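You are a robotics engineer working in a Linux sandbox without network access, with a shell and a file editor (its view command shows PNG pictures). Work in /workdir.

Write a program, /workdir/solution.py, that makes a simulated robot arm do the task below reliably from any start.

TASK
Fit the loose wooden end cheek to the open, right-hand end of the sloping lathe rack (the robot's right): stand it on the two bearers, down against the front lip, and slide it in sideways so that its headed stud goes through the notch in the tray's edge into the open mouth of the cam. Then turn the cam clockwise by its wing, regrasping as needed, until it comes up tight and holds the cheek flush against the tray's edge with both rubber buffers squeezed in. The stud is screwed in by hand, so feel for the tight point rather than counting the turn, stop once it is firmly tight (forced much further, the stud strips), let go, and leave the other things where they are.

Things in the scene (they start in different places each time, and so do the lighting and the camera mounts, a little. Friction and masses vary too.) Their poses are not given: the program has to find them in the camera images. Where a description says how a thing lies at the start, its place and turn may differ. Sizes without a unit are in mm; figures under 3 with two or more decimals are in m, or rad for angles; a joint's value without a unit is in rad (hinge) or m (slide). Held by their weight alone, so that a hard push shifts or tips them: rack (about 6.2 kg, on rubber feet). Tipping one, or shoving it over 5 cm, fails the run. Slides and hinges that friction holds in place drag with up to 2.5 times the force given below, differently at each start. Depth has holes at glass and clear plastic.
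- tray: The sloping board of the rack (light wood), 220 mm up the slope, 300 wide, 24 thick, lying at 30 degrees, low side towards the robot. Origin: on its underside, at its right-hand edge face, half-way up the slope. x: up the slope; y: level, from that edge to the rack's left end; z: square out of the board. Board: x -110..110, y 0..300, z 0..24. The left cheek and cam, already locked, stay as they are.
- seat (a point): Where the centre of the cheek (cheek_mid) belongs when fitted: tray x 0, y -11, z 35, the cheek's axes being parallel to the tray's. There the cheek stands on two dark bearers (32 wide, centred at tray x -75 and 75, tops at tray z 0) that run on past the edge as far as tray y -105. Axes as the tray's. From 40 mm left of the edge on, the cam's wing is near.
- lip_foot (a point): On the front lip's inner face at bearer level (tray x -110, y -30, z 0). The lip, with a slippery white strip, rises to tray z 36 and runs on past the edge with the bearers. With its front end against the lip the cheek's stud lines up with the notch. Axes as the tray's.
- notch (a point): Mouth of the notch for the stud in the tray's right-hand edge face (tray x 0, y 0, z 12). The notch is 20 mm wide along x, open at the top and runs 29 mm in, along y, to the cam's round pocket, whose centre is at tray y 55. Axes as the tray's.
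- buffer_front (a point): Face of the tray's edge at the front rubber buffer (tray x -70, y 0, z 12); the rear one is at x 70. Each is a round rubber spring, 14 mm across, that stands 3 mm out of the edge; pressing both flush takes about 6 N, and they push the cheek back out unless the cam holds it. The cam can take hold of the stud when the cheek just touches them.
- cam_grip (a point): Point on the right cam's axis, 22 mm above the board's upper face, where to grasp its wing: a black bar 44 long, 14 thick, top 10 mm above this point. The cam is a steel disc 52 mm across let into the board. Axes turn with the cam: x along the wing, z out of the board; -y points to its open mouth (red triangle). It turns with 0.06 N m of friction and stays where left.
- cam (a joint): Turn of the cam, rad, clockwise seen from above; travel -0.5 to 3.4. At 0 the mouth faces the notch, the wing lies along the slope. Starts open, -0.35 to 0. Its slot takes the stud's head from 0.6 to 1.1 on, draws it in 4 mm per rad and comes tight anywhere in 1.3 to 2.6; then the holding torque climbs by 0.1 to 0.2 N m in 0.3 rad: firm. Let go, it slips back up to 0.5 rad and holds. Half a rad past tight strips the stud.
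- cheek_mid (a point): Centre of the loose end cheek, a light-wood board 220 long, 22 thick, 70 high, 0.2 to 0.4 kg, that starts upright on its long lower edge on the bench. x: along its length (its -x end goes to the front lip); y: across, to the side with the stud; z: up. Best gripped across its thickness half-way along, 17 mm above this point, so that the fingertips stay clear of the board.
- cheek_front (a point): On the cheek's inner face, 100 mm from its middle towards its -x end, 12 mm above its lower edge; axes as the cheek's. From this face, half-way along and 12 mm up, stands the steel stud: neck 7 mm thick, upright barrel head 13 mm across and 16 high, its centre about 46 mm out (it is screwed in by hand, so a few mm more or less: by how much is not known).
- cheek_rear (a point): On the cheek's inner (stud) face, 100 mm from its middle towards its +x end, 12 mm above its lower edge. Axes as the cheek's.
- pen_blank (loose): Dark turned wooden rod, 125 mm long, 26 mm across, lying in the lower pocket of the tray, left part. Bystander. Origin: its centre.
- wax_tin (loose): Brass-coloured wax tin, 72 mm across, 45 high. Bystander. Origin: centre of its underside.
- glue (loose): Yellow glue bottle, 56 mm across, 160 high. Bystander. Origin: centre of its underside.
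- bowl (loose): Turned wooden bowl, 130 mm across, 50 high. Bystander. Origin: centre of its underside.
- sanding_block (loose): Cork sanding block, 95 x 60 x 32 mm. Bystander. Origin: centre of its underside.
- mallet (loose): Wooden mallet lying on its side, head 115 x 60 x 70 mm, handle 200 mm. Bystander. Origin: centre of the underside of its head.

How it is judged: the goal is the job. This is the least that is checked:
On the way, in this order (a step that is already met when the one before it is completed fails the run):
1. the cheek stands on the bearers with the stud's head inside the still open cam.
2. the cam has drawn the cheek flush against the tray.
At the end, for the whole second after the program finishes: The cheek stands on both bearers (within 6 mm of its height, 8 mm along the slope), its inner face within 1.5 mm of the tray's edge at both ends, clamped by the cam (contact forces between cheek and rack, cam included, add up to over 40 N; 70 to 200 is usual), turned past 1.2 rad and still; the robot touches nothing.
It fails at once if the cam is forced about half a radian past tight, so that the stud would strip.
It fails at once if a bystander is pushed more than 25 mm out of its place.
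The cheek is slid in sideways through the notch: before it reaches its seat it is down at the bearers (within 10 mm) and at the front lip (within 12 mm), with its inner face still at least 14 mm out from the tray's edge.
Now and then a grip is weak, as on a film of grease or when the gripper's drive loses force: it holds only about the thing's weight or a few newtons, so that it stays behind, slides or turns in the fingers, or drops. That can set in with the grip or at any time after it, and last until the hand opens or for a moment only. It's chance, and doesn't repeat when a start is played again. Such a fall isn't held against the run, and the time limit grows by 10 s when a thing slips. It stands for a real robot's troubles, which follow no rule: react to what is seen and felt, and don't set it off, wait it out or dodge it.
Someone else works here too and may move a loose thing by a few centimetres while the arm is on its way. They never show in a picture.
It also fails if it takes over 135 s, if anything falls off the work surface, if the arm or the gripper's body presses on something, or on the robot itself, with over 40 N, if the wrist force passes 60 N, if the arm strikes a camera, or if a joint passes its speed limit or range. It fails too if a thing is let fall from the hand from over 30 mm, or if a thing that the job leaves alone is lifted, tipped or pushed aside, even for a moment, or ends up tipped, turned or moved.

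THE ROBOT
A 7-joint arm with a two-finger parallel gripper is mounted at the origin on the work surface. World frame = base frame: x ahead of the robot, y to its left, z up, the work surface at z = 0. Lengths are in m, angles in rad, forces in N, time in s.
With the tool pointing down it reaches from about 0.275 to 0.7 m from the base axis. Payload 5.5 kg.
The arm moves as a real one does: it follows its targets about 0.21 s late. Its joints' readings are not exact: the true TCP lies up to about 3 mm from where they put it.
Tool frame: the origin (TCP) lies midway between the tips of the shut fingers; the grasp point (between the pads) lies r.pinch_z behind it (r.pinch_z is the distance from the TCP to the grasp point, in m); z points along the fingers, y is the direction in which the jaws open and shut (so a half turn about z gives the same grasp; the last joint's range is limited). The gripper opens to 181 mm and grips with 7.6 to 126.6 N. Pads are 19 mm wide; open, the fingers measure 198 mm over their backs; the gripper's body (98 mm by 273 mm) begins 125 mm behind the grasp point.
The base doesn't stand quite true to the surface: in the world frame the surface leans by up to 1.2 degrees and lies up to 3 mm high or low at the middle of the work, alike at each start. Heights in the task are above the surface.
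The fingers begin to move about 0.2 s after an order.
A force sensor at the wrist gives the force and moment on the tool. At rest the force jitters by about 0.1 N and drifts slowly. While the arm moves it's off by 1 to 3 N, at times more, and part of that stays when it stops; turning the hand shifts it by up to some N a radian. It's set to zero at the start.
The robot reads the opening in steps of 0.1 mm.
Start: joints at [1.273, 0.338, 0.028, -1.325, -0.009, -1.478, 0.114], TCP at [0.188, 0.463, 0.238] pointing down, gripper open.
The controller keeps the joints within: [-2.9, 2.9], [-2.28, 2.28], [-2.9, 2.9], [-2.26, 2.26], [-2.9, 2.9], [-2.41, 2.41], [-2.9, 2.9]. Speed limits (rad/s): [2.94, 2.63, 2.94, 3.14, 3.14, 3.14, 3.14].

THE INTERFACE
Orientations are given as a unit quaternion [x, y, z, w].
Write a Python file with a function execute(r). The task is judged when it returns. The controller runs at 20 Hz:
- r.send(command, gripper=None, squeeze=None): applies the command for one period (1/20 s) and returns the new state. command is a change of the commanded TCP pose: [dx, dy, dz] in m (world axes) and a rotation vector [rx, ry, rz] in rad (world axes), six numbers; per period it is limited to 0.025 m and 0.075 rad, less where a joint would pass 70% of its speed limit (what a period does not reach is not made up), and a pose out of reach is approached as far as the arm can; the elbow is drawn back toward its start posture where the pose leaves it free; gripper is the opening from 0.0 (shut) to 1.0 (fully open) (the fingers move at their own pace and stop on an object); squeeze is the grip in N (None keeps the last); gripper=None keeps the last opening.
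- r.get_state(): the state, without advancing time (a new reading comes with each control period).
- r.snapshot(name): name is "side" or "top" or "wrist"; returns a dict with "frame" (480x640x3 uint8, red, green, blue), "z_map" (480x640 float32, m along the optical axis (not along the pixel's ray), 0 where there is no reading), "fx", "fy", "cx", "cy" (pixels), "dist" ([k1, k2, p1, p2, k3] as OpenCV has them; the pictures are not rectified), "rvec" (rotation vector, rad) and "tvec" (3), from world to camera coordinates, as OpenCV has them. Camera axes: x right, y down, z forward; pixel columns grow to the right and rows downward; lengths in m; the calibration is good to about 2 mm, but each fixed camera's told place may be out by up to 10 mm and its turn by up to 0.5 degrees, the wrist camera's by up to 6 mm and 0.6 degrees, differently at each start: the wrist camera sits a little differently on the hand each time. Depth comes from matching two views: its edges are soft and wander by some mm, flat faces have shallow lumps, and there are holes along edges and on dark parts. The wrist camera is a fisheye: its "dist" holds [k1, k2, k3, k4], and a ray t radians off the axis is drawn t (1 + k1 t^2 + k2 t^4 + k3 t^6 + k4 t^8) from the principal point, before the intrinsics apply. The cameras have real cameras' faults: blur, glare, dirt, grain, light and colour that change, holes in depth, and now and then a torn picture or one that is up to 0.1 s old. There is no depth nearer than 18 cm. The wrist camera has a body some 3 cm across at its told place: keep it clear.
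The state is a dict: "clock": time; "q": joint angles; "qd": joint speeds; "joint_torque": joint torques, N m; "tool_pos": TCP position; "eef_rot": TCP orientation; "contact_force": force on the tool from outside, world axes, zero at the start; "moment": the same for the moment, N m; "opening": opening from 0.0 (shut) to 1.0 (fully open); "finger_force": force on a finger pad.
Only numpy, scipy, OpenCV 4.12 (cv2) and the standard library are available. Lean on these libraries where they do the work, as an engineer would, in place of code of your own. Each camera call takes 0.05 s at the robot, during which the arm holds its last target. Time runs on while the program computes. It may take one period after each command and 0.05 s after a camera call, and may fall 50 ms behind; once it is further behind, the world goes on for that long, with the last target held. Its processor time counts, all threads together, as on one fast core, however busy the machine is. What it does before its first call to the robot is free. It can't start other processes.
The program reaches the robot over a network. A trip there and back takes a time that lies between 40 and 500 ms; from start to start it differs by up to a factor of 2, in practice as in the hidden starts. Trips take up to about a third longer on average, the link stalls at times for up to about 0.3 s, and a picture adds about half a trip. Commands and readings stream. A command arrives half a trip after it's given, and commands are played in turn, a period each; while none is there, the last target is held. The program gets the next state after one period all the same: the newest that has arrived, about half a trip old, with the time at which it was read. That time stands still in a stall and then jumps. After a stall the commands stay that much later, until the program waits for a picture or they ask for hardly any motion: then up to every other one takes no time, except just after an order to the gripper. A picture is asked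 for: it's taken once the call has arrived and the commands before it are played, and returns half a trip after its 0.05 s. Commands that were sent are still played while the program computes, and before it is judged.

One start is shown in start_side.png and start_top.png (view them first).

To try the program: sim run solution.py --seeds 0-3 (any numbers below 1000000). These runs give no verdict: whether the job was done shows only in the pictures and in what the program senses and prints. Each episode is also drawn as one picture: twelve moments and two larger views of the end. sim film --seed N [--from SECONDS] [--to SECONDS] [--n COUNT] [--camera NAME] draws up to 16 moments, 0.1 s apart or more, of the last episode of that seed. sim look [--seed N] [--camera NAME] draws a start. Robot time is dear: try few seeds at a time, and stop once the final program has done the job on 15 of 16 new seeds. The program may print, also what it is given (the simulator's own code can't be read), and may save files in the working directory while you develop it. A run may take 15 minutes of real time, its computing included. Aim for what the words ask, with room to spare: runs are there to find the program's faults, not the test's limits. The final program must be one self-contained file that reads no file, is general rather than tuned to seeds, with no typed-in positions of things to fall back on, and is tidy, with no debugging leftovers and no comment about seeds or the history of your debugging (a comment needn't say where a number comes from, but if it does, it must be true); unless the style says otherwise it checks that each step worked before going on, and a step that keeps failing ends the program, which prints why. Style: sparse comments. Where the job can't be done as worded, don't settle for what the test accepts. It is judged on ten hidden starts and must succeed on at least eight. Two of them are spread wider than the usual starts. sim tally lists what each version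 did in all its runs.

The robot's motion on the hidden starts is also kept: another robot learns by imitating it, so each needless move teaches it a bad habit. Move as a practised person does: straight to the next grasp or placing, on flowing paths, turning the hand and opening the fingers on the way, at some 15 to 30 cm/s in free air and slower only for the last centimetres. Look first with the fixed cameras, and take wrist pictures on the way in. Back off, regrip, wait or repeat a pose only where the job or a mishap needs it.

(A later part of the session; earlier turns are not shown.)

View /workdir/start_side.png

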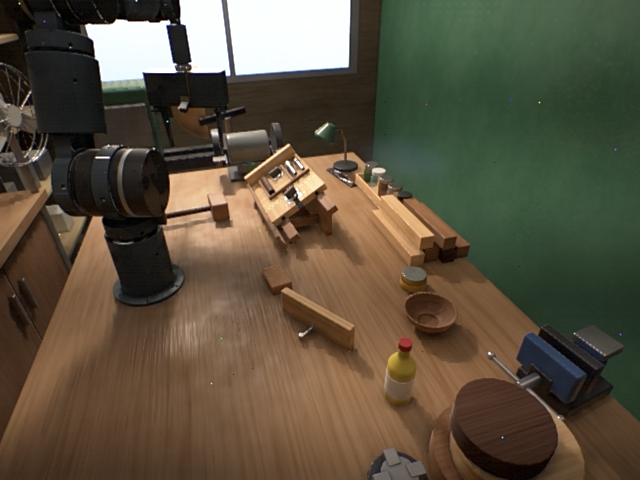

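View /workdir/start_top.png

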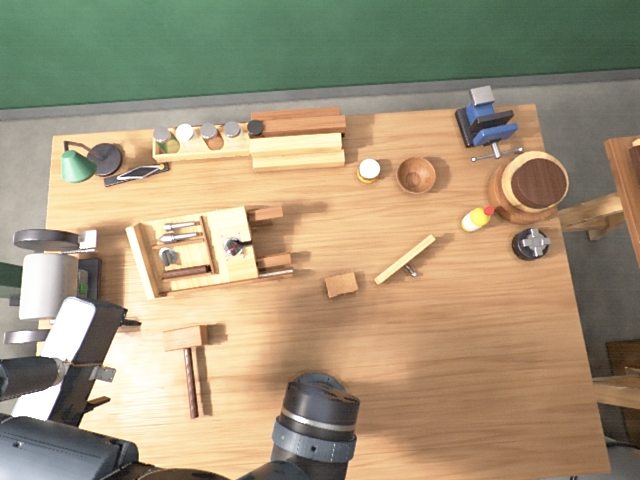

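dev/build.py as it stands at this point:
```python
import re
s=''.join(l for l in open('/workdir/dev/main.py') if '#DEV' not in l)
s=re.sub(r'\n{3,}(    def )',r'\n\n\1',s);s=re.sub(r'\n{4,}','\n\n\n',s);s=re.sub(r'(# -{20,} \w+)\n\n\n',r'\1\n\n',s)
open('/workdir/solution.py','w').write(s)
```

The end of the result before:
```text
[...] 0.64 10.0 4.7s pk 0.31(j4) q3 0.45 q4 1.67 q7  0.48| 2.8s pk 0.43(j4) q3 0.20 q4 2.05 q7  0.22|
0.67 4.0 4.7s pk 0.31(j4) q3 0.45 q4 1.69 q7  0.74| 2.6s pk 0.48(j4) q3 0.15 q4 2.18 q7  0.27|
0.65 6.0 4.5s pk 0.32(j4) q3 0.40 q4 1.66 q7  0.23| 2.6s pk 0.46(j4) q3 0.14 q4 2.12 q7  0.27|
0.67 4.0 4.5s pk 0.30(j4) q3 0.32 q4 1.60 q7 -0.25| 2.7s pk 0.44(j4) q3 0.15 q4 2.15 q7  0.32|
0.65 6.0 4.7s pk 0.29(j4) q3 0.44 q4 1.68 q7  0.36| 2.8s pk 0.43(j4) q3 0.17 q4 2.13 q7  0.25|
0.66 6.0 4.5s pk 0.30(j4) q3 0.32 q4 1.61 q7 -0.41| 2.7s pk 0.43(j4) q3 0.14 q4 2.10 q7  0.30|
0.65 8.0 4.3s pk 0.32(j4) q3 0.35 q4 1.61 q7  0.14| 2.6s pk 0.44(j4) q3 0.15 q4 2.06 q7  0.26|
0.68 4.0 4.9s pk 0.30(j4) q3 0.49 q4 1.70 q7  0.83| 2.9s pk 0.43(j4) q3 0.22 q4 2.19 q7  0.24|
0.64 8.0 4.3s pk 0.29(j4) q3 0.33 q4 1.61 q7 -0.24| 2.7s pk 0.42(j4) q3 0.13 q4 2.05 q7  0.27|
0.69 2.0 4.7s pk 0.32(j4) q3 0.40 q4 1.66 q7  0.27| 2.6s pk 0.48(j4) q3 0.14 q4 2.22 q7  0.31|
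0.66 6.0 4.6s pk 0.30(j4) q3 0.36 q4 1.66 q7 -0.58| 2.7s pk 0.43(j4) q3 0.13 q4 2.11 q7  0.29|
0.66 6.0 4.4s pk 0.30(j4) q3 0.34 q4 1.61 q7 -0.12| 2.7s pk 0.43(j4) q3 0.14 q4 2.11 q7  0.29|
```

```bash
cd /workdir && grep -n "pinch" dev/main.py; sed -i '/self.pinch = r.pinch_z/d' dev/main.py; grep -n "pinch" dev/main.py; python3 dev/build.py; cat solution.py
```

```text
317:        self.pinch = r.pinch_z
494:        self.hand = DOWN @ pose(r.pinch_z * Z)
493:        self.hand = DOWN @ pose(r.pinch_z * Z)
"""Fit the loose end cheek to the lathe rack and lock it with the cam."""
import cv2
import numpy as np
from numpy.linalg import inv, lstsq, norm
from scipy.ndimage import gaussian_filter1d
from scipy.spatial.transform import Rotation as Rot

MM = 1e-3
DT = 0.05
X, Y, Z = np.eye(3)


class Failed(Exception):
    pass


# ---------------------------------------------------------------- geometry

def pose(p=(0, 0, 0), rv=(0, 0, 0)):
    T = np.eye(4)
    T[:3, :3] = Rot.from_rotvec(rv).as_matrix()
    T[:3, 3] = p
    return T


def at(x=0, y=0, z=0):
    """A shift given in mm."""
    return pose(np.array([x, y, z]) * MM)


def apply(T, P):
    return np.asarray(P) @ T[:3, :3].T + T[:3, 3]


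def rotvec(T):
    return Rot.from_matrix(T[:3, :3]).as_rotvec()


def heading(T):
    return np.arctan2(T[1, 0], T[0, 0])


def distance(A, B):
    return norm(A[:3, 3] - B[:3, 3])


def wrap(a):
    return (a + np.pi) % (2 * np.pi) - np.pi


def grid(xs, ys, z):
    gx, gy = np.meshgrid(xs, ys, indexing="ij")
    return np.stack([gx, gy, np.full(gx.shape, z)], -1)


def shape(tops, rims):
    """Sample points on top faces (x0, x1, y0, y1, z) and anticlockwise rims (x0, y0, x1, y1, z), in mm."""
    faces = [grid(np.linspace(a, b, 2 + (b - a) // 6), np.linspace(c, d, 2 + (d - c) // 6), z).reshape(-1, 3)
             for a, b, c, d, z in tops]
    points, normals = [], []
    for x0, y0, x1, y1, z in rims:
        length = np.hypot(x1 - x0, y1 - y0)
        n = 2 + int(length / 4)
        points.append(np.linspace((x0, y0, z), (x1, y1, z), n))
        normals.append(np.tile(((y1 - y0) / length, (x0 - x1) / length, 0), (n, 1)))
    return np.vstack(faces) * MM, np.vstack(points) * MM, np.vstack(normals)


def bar(a, b, z):
    return shape([(5 - a, a - 5, 4 - b, b - 4, z)],
                 [(5 - a, -b, a - 5, -b, z), (a, 4 - b, a, b - 4, z),
                  (a - 5, b, 5 - a, b, z), (-a, b - 4, -a, 4 - b, z)])


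CHEEK = bar(110, 11, 35)
WING = bar(22, 7, 10)
TRAY = shape([(35, 102, 8, 105, 24), (-100, -35, 8, 105, 24), (65, 85, -98, -10, 0), (-85, -65, -98, -10, 0)],
             [(20, 0, 105, 0, 24), (-100, 0, -20, 0, 24), (110, 5, 110, 280, 24),
              (91, -100, 91, -10, 0), (59, -10, 59, -100, 0), (-59, -100, -59, -10, 0),
              (64, -105, 86, -105, 0), (-86, -105, -64, -105, 0)])
RACK_TOPS = np.array([(-110, 110, 0, 300, 26), (-110, 110, 300, 322, 70), (59, 91, -105, 0, 0),
                      (-91, -59, -105, 0, 0), (-122, -110, -105, 300, 36)]) * MM
RACK_ON_BENCH = pose((0, 0, 0.095), -np.pi / 6 * Y)
CAM = at(0, 55, 46)
WING_WIDTH = 0.014
OPEN_CAM = -0.17        # middle of the cam's starting range
FIRST_TIGHT, LAST_TIGHT = 1.3, 3.1
FIRM = 0.18             # N m over the torque of drawing the cheek in

DOWN = pose(rv=np.pi * X)
STROKE = 0.181
PAD_HALF_WIDTH = 0.0095
CHEEK_SQUEEZE = 12      # light, so that the pads slip before a contact gets hard
SHOULDER = np.array([0, 0, 0.3215])
WRIST_TO_TCP = 0.456
WRIST_REACH = 0.765
CAMERA_MOUNT = pose((0.07548, -0.00234, -0.24466), (-0.16524, -0.16659, 1.56341))

CHEEK_CELL = 0.005
WIDE_GATES = (0.024, 0.016, 0.01, 0.006, 0.005)


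# -------------------------------------------------------------- perception

class View:
    def __init__(self, shot):
        self.frame, self.depth = shot["frame"], shot["z_map"]
        self.K = np.array([[shot["fx"], 0, shot["cx"]], [0, shot["fy"], shot["cy"]], [0, 0, 1]])
        self.dist = np.asarray(shot["dist"], float)
        self.fisheye = len(self.dist) == 4
        self.T = inv(pose(shot["tvec"], shot["rvec"]))

    def lookup(self, image, T, P):
        """The image's values at the points P of frame T, and those points in the camera's frame."""
        C = apply(inv(self.T) @ T, P)
        if self.fisheye:
            xy = C[..., :2] / np.maximum(C[..., 2:], MM)
            uv = cv2.fisheye.distortPoints(xy.reshape(-1, 1, 2), self.K, self.dist)
        else:
            uv = cv2.projectPoints(C.reshape(-1, 3), np.zeros(3), np.zeros(3), self.K, self.dist)[0]
        uv = np.rint(uv.reshape(*C.shape[:-1], 2).clip(0, (639, 479))).astype(int)
        return image[uv[..., 1], uv[..., 0]], C

    def probe(self, T, P):
        """The surface points seen along the rays through P, all in frame T; NaN at holes."""
        z, C = self.lookup(self.depth, T, P)
        return apply(inv(T) @ self.T, C * (np.where(z > 0, z, np.nan) / C[..., 2])[..., None])

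    def cloud(self, T, step=1, far=2.0):
        depth = self.depth[::step, ::step]
        v, u = np.nonzero((depth > 0) & (depth < far))
        if not len(v):
            return np.zeros((0, 3))
        undistort = cv2.fisheye.undistortPoints if self.fisheye else cv2.undistortPoints
        xy = undistort(np.c_[u, v].reshape(-1, 1, 2) * float(step), self.K, self.dist).reshape(-1, 2)
        return apply(inv(T) @ self.T, np.c_[xy, np.ones(len(xy))] * depth[v, u, None])


def fit(view, start, model, slack, gates=(0.014, 0.008, 0.005, 0.005)):
    """Refine a pose on a model's top faces and rims; also returns the share of each that was matched.

    slack is the expected error of start (3 shifts, 3 turns), and gates the search width of each pass.
    """
    faces, rims, normals = model
    slack = np.array(slack)
    T = start
    for gate in gates:
        seen = view.probe(T, faces)
        face_err = seen[:, 2] - faces[:, 2]
        on_face = abs(face_err) < 1.5 * gate
        across = np.linspace(-gate, gate, 21)
        # Soft depth eats into a rim, unless the side below it is in view.
        sight = apply(inv(T), view.T[:3, 3]) - rims
        side = np.maximum((sight * normals).sum(1) / sight[:, 2], 0)
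        bulge = 0.008 * side - 0.004 * sight[:, 2] * np.exp(-10 * side)
        h = view.probe(T, rims[:, None] + normals[:, None] * (across + bulge[:, None])[..., None])[..., 2]
        h -= rims[:, 2:] + np.median(np.r_[face_err[on_face], 0])
        solid = np.nan_to_num(np.clip(1.5 + h / 0.008, 0, 1), nan=0.3)
        on_rim = ((solid[:, :7].max(1) > 0.9) & (solid[:, -2:].min(1) < 0.1)
                  & ~(h > 0.012).any(1) & (np.isnan(h).sum(1) < 9))
        solid[np.arange(21) < solid.argmax(1)[:, None]] = 1
        rim_err = (solid.mean(1) - 0.5) * 2.1 * gate
        N = np.vstack([np.tile(Z, (on_face.sum(), 1)), normals[on_rim]])
        A = np.c_[N, np.cross(np.vstack([seen[on_face], rims[on_rim]]), N)] / 0.003
        b = np.r_[face_err[on_face], rim_err[on_rim]] / 0.003
        back = inv(T) @ start
        w = np.ones(len(b))
        for _ in range(3):
            x = lstsq(np.vstack([A * w[:, None], np.diag(1 / slack)]),
                      np.r_[b * w, np.r_[back[:3, 3], rotvec(back)] / slack], rcond=None)[0]
            w = 1 / np.hypot(1, (b - A @ x) * 0.009 / gate)
        T = T @ pose(x[:3], x[3:])
    return T, np.mean(abs(face_err) < 0.8 * gate), on_rim.mean()


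def find_bench(view):
    """The work surface's frame, as this view has it."""
    P = view.probe(np.eye(4), grid(np.arange(0.15, 0.7, 0.015), np.arange(-0.6, 0.5, 0.015), 0.0)).reshape(-1, 3)
    A = np.c_[P[:, :2], np.ones(len(P))]
    c = np.zeros(3)
    for gate in (0.035, 0.02, 0.01, 0.006):
        flat = abs(P[:, 2] - A @ c) < gate
        c = lstsq(A[flat], P[flat, 2], rcond=None)[0]
    return pose(c[2] * Z, (c[1], -c[0], 0))


def height_map(P, xs, ys):
    i, j = np.rint((P[:, :2] - (xs[0], ys[0])) / (xs[1] - xs[0])).astype(int).T
    keep = (i >= 0) & (i < len(xs)) & (j >= 0) & (j < len(ys)) & (P[:, 2] < 0.3)
    H = np.zeros((len(xs), len(ys)), np.float32)
    np.maximum.at(H, (i[keep], j[keep]), P[keep, 2].astype(np.float32))
    return H


def rack_templates(cell=0.008):
    P = np.vstack([grid(np.arange(a, b, cell / 2), np.arange(c, d, cell / 2), z).reshape(-1, 3)
                   for a, b, c, d, z in RACK_TOPS])
    xs, ys = np.arange(-42, 32) * cell, np.arange(-26, 48) * cell
    templates = []
    for yaw in np.arange(-0.72, 0.73, 0.06):
        T = pose(rv=yaw * Z) @ RACK_ON_BENCH
        H = height_map(apply(T, P), xs, ys)
        mask = cv2.dilate(np.float32(H > 0), np.ones((5, 5)))
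        templates.append((pose((-xs[0], -ys[0], 0)) @ T, H, mask))
    return templates


RACK_TEMPLATES = rack_templates()


def find_rack(view, bench, points):
    xs, ys = np.arange(0.05, 1.05, 0.008), np.arange(-0.4, 0.8, 0.008)
    H = height_map(points, xs, ys)
    matches = []
    for T, template, mask in RACK_TEMPLATES:
        err, _, (j, i), _ = cv2.minMaxLoc(cv2.matchTemplate(H, template, cv2.TM_SQDIFF, mask=mask))
        matches.append((err / mask.sum(), bench @ pose((xs[i], ys[j], 0)) @ T))
    start = min(matches, key=lambda m: m[0])[1]
    T, faces, rims = fit(view, start, TRAY, (0.02, 0.02, 0.02, 0.03, 0.03, 0.05), (0.024, 0.016, 0.012))
    return T if faces > 0.5 and rims > 0.25 else None


def cheek_templates():
    span = np.arange(-27, 28) * CHEEK_CELL
    templates = []
    for yaw in np.arange(0, np.pi, np.pi / 30):
        u, v, _ = np.moveaxis(abs(apply(pose(rv=-yaw * Z), grid(span, span, 0.0))), -1, 0)
        body = np.float32((u < 0.108) & (v < 0.008))
        ring = np.float32((u < 0.132) & (v < 0.032) & ((u > 0.116) | (v > 0.018)))
        templates.append((yaw, body / body.sum(), ring / ring.sum()))
    return templates


CHEEK_TEMPLATES = cheek_templates()


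def fit_cheek(view, start, slack):
    """Refine the cheek's pose, of which only one end may be in view; None if it isn't there."""
    gates = WIDE_GATES if view.fisheye else (0.016, 0.012)
    cheek = fit(view, start, CHEEK, slack, gates[:3])[0]
    xs = np.arange(-100, 101) * 2 * MM
    h = view.probe(cheek, grid(xs, np.array([-4, 0, 4]) * MM, 0.035))[..., 2] - 0.035
    on, off = (abs(h) < 0.008).mean(1), (h < -0.012).mean(1)
    shifts = np.arange(-70, 71, 2) * MM
    along = abs(xs - shifts[:, None])
    score = (along < 0.109) @ (on - 4 * off) - 4 * ((along > 0.111) & (along < 0.18)) @ on - 5 * abs(shifts)
    shift = shifts[score.argmax()]
    if off[abs(abs(xs - shift) - 0.118) < 0.006].sum() < 1.5:
        shift = 0
    cheek, faces, rims = fit(view, cheek @ pose(shift * X), CHEEK, slack, gates[-3:])
    return cheek if faces > 0.3 and rims > 0.18 else None


def find_cheek(view, base, x_range, y_range, pitch_slack=0.002):
    """The cheek standing on the plane z = 0 of base, or None."""
    xs, ys = np.arange(*x_range, CHEEK_CELL), np.arange(*y_range, CHEEK_CELL)
    h = view.probe(base, grid(xs, ys, 0.068))[..., 2]
    top, low = np.float32((h > 0.055) & (h < 0.085)), np.float32(~(h > 0.055))
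    best, found = 0.45, None
    for yaw, body, ring in CHEEK_TEMPLATES:
        score = (cv2.filter2D(top, -1, body, borderType=cv2.BORDER_CONSTANT)
                 * cv2.filter2D(low, -1, ring, borderType=cv2.BORDER_CONSTANT) ** 2)
        _, peak, _, (j, i) = cv2.minMaxLoc(score)
        if peak > best:
            best, found = peak, base @ pose((xs[i], ys[j], 0.035), yaw * Z)
    return None if found is None else fit_cheek(view, found, (0.02, 0.02, 0.01, 0.001, pitch_slack, 0.2))


def face_stud(view, cheek, believed=None):
    """The cheek's pose with +y on the side where a raised, grey ridge shows the stud."""
    def ridge(values, valid):
        v = np.ma.array(values, mask=~valid).mean(1)
        v = v.filled(np.ma.median(v) if v.count() else 0)
        return max(v[i - 2:i + 3].mean() - max(v[i - 8:i - 4].mean(), v[i + 5:i + 9].mean()) for i in range(11, 20))

    def evidence(T):
        P = grid(np.arange(-30, 31, 2) * MM, np.arange(35, 62, 2) * MM, -0.019)
        height = view.probe(T, P)[..., 2]
        rgb = view.lookup(view.frame, T, P)[0] + 1.0
        seen = ridge(height, height < -0.008) / 0.008 + ridge(rgb[..., 2] / rgb[..., 0], ~(height > -0.008)) / 0.2
        return seen + (0.6 if believed is not None and T[:3, 1] @ believed[:3, 1] > 0 else 0)

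    return max(cheek, cheek @ pose(rv=np.pi * Z), key=evidence)


def camera_offset(view, opening):
    """How far the fingers appear from where they are, in the tool's frame; None if they don't show."""
    def mode(v, centre):
        count, edges = np.histogram(v, centre + np.arange(-100, 101) * 1e-4)
        return edges[gaussian_filter1d(count * 1.0, 7).argmax()]

    tool, half = view.T @ inv(CAMERA_MOUNT), opening / 2
    P = view.cloud(tool, far=0.26)
    P = P[(abs(P[:, 0]) < 0.025) & (abs(P[:, 2] + 0.04) < 0.025) & (abs(abs(P[:, 1]) - half) < 0.016)]
    x = mode(P[:, 0], PAD_HALF_WIDTH) - PAD_HALF_WIDTH
    pads = P[P[:, 0] < x + PAD_HALF_WIDTH - 0.003, 1]
    left, right = mode(pads, half), mode(pads, -half)
    if len(pads) < 40 or abs(left - right - opening) > 0.003:
        return None
    y = (left + right) / 2
    zs = np.arange(-0.03, 0.02, 0.0005)
    fronts = np.array([[(x + PAD_HALF_WIDTH, y + side * (half + d * MM), z) for z in zs]
                       for side in (1, -1) for d in (2, 3, 4)])
    solid = view.probe(tool, fronts)[..., 2] - zs < 0.02
    tip = np.median(np.where(solid, zs, zs[0]).max(1))
    return np.array([x, y, np.clip(0.7 * (tip + 0.004), -0.005, 0.005)])


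# ------------------------------------------------------------------ motion

class Arm:
    def __init__(self, r):
        self.r = r
        self.free_above = 0.0       # the hand touches nothing while it is higher than this
        self.free_log = []
        self.camera_offsets = []
        self.read(r.get_state())
        self.home = self.target = self.tool

    def read(self, state):
        self.q, self.finger_force = state["q"], state["finger_force"]
        self.tool = pose(state["tool_pos"], Rot.from_quat(state["eef_rot"]).as_rotvec())
        self.opening = state["opening"] * STROKE
        self.force = np.asarray(state["contact_force"])
        self.twist = np.asarray(state["moment"]) @ self.tool[:3, 2]
        if self.tool[2, 3] > self.free_above:
            self.free_log.append((self.tool[:3, :3], self.force, self.twist))

    def step(self, target=None, opening=None, squeeze=None):
        target = self.target if target is None else target
        change = np.r_[target[:3, 3] - self.target[:3, 3], rotvec(target @ inv(self.target))]
        self.target = target
        self.read(self.r.send(change, gripper=None if opening is None else opening / STROKE, squeeze=squeeze))

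    def hold(self, steps, until=lambda: False):
        for _ in range(steps):
            if until():
                break
            self.step()

    def sync(self):
        """Give up whatever part of the target the controller dropped at a joint's limit."""
        lost = inv(self.target) @ self.tool
        if norm(lost[:3, 3]) > 0.006 or norm(rotvec(lost)) > 0.02:
            self.hold(12)
            self.target = self.tool

    def sensor_bias(self):
        """A map from the hand's attitude to the force, and the torque about its axis, read without a load.

        The force's bias turns with the hand, and the torque's follows from it as from a pull off the axis.
< truncated lines 355-489 >
...e in the held cheek's frame
        self.shifted = False
        self.zero = None

    def survey(self):
        for camera in ("top", "top", "side", "top"):
            view = View(self.r.snapshot(camera))
            bench = find_bench(view)
            self.scene = view.cloud(bench, 2)
            if self.rack is None:
                self.rack = find_rack(view, bench, self.scene)
            cheek = find_cheek(view, bench, (0.15, 0.8), (-0.7, 0.15))
            if self.rack is not None and cheek is not None:
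                break
        else:
            raise Failed("the fixed cameras don't show the rack and the cheek")
        self.cheek = face_stud(view, cheek)
        self.lean = least_lean([self.rack @ at(0, y, 41) for y in (-72, -11)], 0.395, 10)

    def on_rack(self):
        return self.cheek[2, 2] < 0.95

    def cheek_on_rack(self, view):
        rack, faces, rims = fit(view, self.rack, TRAY, (0.02, 0.02, 0.02, 0.01, 0.01, 0.02), WIDE_GATES)
        if view.fisheye and faces > 0.35 and rims > 0.3:
            self.rack = rack
        return find_cheek(view, rack, (-0.17, 0.2), (-0.25, 0.13), pitch_slack=0.1)

    def cheek_on_bench(self, view, radius):
        x, y, _ = self.cheek[:3, 3]
        return find_cheek(view, find_bench(view), (x - radius, x + radius), (y - radius, y + radius))

    def search(self):
        """Find the cheek after losing track of it."""
        for camera in ("wrist", "side", "top", "wrist"):
            view = self.arm.look()[0] if camera == "wrist" else View(self.r.snapshot(camera))
            cheek = self.cheek_on_rack(view)
            if cheek is None:
                cheek = self.cheek_on_bench(view, 0.5)
            if cheek is not None:
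                self.cheek = face_stud(view, cheek, self.cheek)
                return
        raise Failed("the cheek is not standing anywhere in view")

    def room_for_hand(self, view):
        """The opening, and the grasp's height over the cheek's centre in mm, that spare its neighbours."""
        if self.on_rack():
            return 0.04, 17
        x, y, _ = abs(apply(inv(self.cheek), self.scene)).T
        height = 17 + 6 * (((x < 0.07) & (y < 0.15) & (self.scene[:, 2] > 0.13)).sum() > 3)
        x, y, z = view.cloud(self.cheek, 2, far=0.45).T
        beside = (abs(x) < 0.018) & (abs(y) > 0.017) & (z > 0) & (z < 0.025)
        if (beside & (abs(y) < 0.048)).sum() < 8:
            return 0.06, height
        return 0.04, height if (beside & (abs(y) < 0.035)).sum() < 8 else 30

    def cheek_grasp(self, height=17):
        """The tool's pose in the cheek's frame, leant as far as wanted and within reach."""
        for lean in np.linspace(self.lean, 0, 6):
            grasp = at(z=height) @ pose(rv=lean * Y) @ self.hand
            if norm(wrist(self.cheek @ at(z=120) @ grasp) - SHOULDER) < WRIST_REACH:
                break
        return grasp

    def pick(self):
        arm = self.arm
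        for _ in range(4):
            hover = self.cheek @ at(z=80) @ self.cheek_grasp()
            way_in = [within_reach(pose(0.035 * Z) @ hover)] if distance(hover, arm.target) > 0.12 else []
            arm.move(*way_in, hover, overlap=1.6, opening=0.06)
            view, _ = arm.look()
            cheek = self.cheek_on_rack(view) if self.on_rack() else self.cheek_on_bench(view, 0.2)
            if cheek is None:
                self.search()
                continue
            cheek = face_stud(view, cheek, self.cheek)
            far_off = abs(heading(inv(self.cheek) @ cheek)) > 0.6 or distance(cheek, self.cheek) > 0.07
            self.cheek = cheek
            if not far_off:
                break
        else:
            raise Failed("no clear view of the cheek from above it")
        self.zero = arm.force
        opening, height = self.room_for_hand(view)
        self.held = self.cheek_grasp(height)
        arm.move(cheek @ at(z=50) @ self.held, cheek @ self.held, speed=0.2, opening=opening)
        if arm.grip(22 * MM, CHEEK_SQUEEZE):
            arm.sync()
            self.shifted = False
            return True
        return self.let_go("The grip on the cheek did not take.")

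    def let_go(self, why):
        print(why)
        self.arm.release(0.04)
        self.arm.move(self.arm.target @ at(z=-70))
        return False

    def dropped(self):
        return self.arm.opening < 0.015

    def holding_at(self, x, y, z):
        """The tool's pose that puts the held cheek's centre at this place in the tray's frame, in mm."""
        return self.rack @ at(x, y, z) @ self.held

    def cheek_place(self, tool):
        return (inv(self.rack) @ tool @ inv(self.held))[:3, 3] / MM

    def force(self):
        """The force on the hand, in the tray's axes."""
        return (self.arm.force - self.zero) @ self.rack[:3, :3]

    def carry(self):
        """Bring the cheek to just over the bearers, with its stud outside the tray's edge."""
        arm = self.arm
        if self.on_rack():
            x, _, z = self.cheek_place(arm.target)
            arm.move(self.holding_at(x, -72, z + 3), self.holding_at(6, -72, 40), speed=0.06)
            arm.hold(30, until=lambda: self.cheek_place(arm.tool)[2] > 37)
            return True
        hover = self.holding_at(20, -72, 110)
        path = np.linspace(self.cheek[:2, 3], hover[:2, 3], 5)[:3]
        near = norm(self.scene[:, None, :2] - path, axis=2).min(1) < 0.17
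        lift = np.clip(np.sort(self.scene[near, 2])[-8] + 0.03, 0.115, 0.195)
        arm.free_above = arm.target[2, 3] + 0.06
        arm.move(within_reach(pose(lift * Z) @ arm.target), hover, abort=self.dropped)
        arm.free_above = np.inf
        for _ in range(4):
            if self.dropped():
                print("The cheek slipped out of the fingers.")
                arm.release(0.06)
                self.search()
                return False
            askew = self.see_rack_and_load()
            if askew is None:
                continue
            self.zero = arm.force
            x = 6 + 60 * askew
            if arm.move(self.holding_at(x + 5, -72, 78), self.holding_at(x, -72, 40), speed=0.12,
                        abort=lambda: self.force()[2] > 12 or self.dropped()):
                return True
            print("The way down to the bearers was cut short.")
            arm.move(self.holding_at(25, -72, 110), speed=0.15)
        raise Failed("the cheek could not be brought down to the bearers")

    def see_rack_and_load(self):
        """Update the rack and the hold; returns how far the cheek must yet turn in the fingers, or None."""
        view, tool = self.arm.look()
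        rack, faces, rims = fit(view, self.rack, TRAY, (0.02, 0.02, 0.02, 0.05, 0.05, 0.05), WIDE_GATES)
        cheek = fit_cheek(view, tool @ inv(self.held), (0.02, 0.002, 0.03, 0.001, 0.5, 0.002))
        if faces < 0.35 or rims < 0.3 or cheek is None:
            return None
        self.rack = rack
        self.cam = self.see_wing(view, OPEN_CAM)
        hold = inv(cheek) @ tool @ inv(self.hand)
        pitch = rotvec(hold)[1]
        askew = np.clip(pitch, self.lean - 0.04, self.lean + 0.3) - pitch
        self.shifted = abs(pitch - self.lean) > 0.12 or abs(hold[0, 3]) > 0.02 or hold[2, 3] > 0.028
        self.held = hold @ pose(rv=askew * Y) @ self.hand
        return abs(askew)

    def seat(self):
        """Down on the bearers, back to the lip, and in until the buffers are pressed."""
        arm = self.arm
        up_slope, inward, normal = self.rack[:3, :3].T
        x, y, z = self.cheek_place(arm.target)
        self.cheek = self.rack @ at(x, y, 35)
        if not arm.touch(-normal, (z - 35) * MM, lambda: self.force()[2] > 8, ease=MM):
            return self.let_go("The bearers were not felt.")
        if self.shifted:
            return self.let_go("The cheek has shifted in the fingers.")
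        if not arm.touch(-up_slope, x * MM, lambda: self.force()[0] > 5 + 0.7 * max(self.force()[2], 0)):
            return self.let_go("The lip was not felt.")

        def blocked():
            return self.force()[1] < -15

        # Barely loose between the pads, the cheek rides on the bearers by its own weight.
        arm.step(opening=22.4 * MM, squeeze=25)
        x, _, z = self.cheek_place(arm.target)
        if arm.move(self.holding_at(x, -18, z), speed=0.05, abort=blocked):
            arm.touch(inward, 7 * MM, lambda: blocked() or self.cheek_place(arm.tool)[1] > -12.5)
        y = self.cheek_place(arm.tool)[1]
        self.cheek = self.rack @ at(0, y, 35)
        if y < -15:
            arm.move(self.holding_at(x, -72, z), speed=0.08)
            self.cheek = self.rack @ at(0, -72, 35)
            return self.let_go("The cheek stuck on its way in.")
        arm.release(0.04, slow_steps=6)
        return True

    def see_wing(self, view, angle):
        wing, faces, rims = fit(view, self.rack @ CAM @ pose(rv=-angle * Z), WING,
                                (0.004, 0.004, 0.004, 0.001, 0.001, 0.5), (0.008, 0.008, 0.006, 0.005, 0.005))
        return wing if faces > 0.6 and rims > 0.5 else None

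    def cam_angle(self):
        return OPEN_CAM if self.cam is None else -heading(inv(self.rack) @ self.cam)

    def cam_grasp(self, flip):
        centre = self.rack @ CAM
        if self.cam is not None:
            centre[:3, 3] = self.cam[:3, 3]
        lean = least_lean([centre @ at(z=-11)], 0.37, 5)
        return centre @ pose(rv=lean * Y) @ self.hand @ pose(rv=(self.cam_angle() - flip * np.pi) * Z)

    def reach_cam(self):
        """Go over to the wing, wound back for the whole turn; False if the cheek is seen to be off its seat."""
        arm = self.arm
        flip = int(arm.q[6] > 0)
        arm.move(pose(0.048 * self.rack[:3, 2]) @ arm.target, self.cam_grasp(flip) @ at(z=-52),
                 spin=-flip * np.pi, overlap=0.7)
        for _ in range(3):
            view, _ = arm.look()
            self.rack = fit(view, self.rack, TRAY, [0.005] * 6)[0]
            cheek = fit_cheek(view, self.cheek, (0.02, 0.02, 0.02, 0.001, 0.05, 0.05))
            wing = self.see_wing(view, self.cam_angle())
            if cheek is not None and wing is not None:
                break
        if cheek is None:
            arm.move(arm.target @ at(z=-35))
            self.search()
            return False
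        if wing is None:
            wing = self.rack @ CAM @ pose(rv=-self.cam_angle() * Z)
        self.cam, self.cheek = wing, cheek
        x, y, z = ((cheek[:3, 3] - wing[:3, 3]) @ self.rack[:3, :3] + CAM[:3, 3]) / MM
        if abs(x) > 6 or y < -15.5 or abs(z - 35) > 4:
            print("The cheek is not at the buffers.")
            return False
        arm.move(self.cam_grasp(flip), speed=0.12)
        return True

    def grip_wing(self):
        for _ in range(3):
            if self.arm.grip(WING_WIDTH, 15):
                return
            self.arm.release(0.036)
        raise Failed("the grip on the wing does not take")

    def regrip_wing(self, back):
        """Let go, turn the hand back, and grip again."""
        print("Taking a new grip on the wing.")
        self.arm.release(0.06 if back > 1 else 0.04)
        self.arm.move(self.arm.target @ pose(rv=-back * Z), spin=-back)
        self.grip_wing()

    def turn_cam(self):
        """Turn until the torque has risen by FIRM or the travel is used up; returns the cam's angle."""
        arm = self.arm
        self.grip_wing()
        bias = arm.sensor_bias()
        axis = arm.target[:3, 2]
        snug = WING_WIDTH + 0.022 * norm(np.cross(axis, self.rack[:3, 2]))
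        ordered = start = self.cam_angle()
        pace, regrips = 0, 0
        angles, torques = [], []
        for _ in range(900):
            angle = ordered + heading(inv(arm.target) @ arm.tool)
            force_bias, twist_bias = bias(arm.tool[:3, :3])
            force = arm.force - force_bias
            slipping = arm.opening > snug + 1.3 * MM or arm.finger_force < 6
            if slipping or arm.q[6] > 2.88:
                regrips += 1
                if regrips > 4:
                    arm.release(0.04)
                    raise Failed("the wing keeps slipping in the fingers")
                wing = angle - max(arm.opening - snug, 0) / (2 * PAD_HALF_WIDTH) - 0.05
                self.regrip_wing(ordered - wing + (0 if slipping else np.pi))
                ordered, start, pace = wing, wing, 0
                continue

            # Only readings taken while the cam advances show its torque.
            if angle > max([start + 0.05] + angles[-1:]) + 0.002:
                angles.append(angle)
                torques.append(twist_bias - arm.twist)
            rise = 0
            if angles:
                earlier = np.interp(angles[-1] - np.linspace(0.5, 0.8, 15), angles, torques)
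                rise = np.mean(torques[-3:]) - np.median(earlier)
            if rise > FIRM - 0.01 or angle > LAST_TIGHT:
                return ordered

            # The orders run ahead of the readings by no more than the turn that is surely left.
            lead = np.clip((FIRM - rise) / 0.65, 0.03, np.interp(ordered, (0.9, 1.35), (0.6, 0.22)))
            pace = min(pace + 0.1, np.interp(ordered, (0.7, 1.25), (0.8, 0.35)))
            turn = np.clip(angle + lead - ordered, 0, pace * DT)
            ordered += turn
            give = (force - 0.85 * axis * (force @ axis)) * 0.12 * MM * DT
            firmer = ordered > 0.7 and arm.finger_force < 20
            arm.step(pose(give) @ arm.target @ pose(rv=turn * Z), squeeze=24 if firmer else None)
        arm.release(0.04)
        raise Failed("the cam does not turn")

    def lock(self):
        """Tighten the cam and see that it holds; if it misses the stud, open it again."""
        arm = self.arm
        angle = self.turn_cam()
        if not FIRST_TIGHT < angle < LAST_TIGHT:
            arm.step(squeeze=15)
            arm.move(arm.target @ pose(rv=(OPEN_CAM - angle) * Z), spin=OPEN_CAM - angle)
            self.cam = None
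            return self.let_go(f"The cam did not take the stud (stopped at {angle:.2f} rad).")
        arm.release(0.045, slow_steps=6)
        arm.move(arm.target @ at(z=-70), speed=0.2)
        for slip in (0.05, 0.3, 0.5):
            self.cam = self.see_wing(arm.look()[0], angle - slip)
            if self.cam is not None and self.cam_angle() % (2 * np.pi) > max(1.2, angle - 0.6):
                print(f"Cheek fitted: the cam came firm at {angle:.2f} rad "
                      f"and holds at {self.cam_angle() % (2 * np.pi):.2f} rad.")
                return True
        raise Failed("the cam came firm, but is not seen to hold")

    def run(self):
        self.survey()
        for _ in range(4):
            if self.pick() and self.carry() and self.seat() and self.reach_cam() and self.lock():
                return
        raise Failed("the cheek could not be fitted in four tries")


def execute(r):
    try:
        Job(r).run()
    except Failed as reason:
        print("Stopped:", reason)
```

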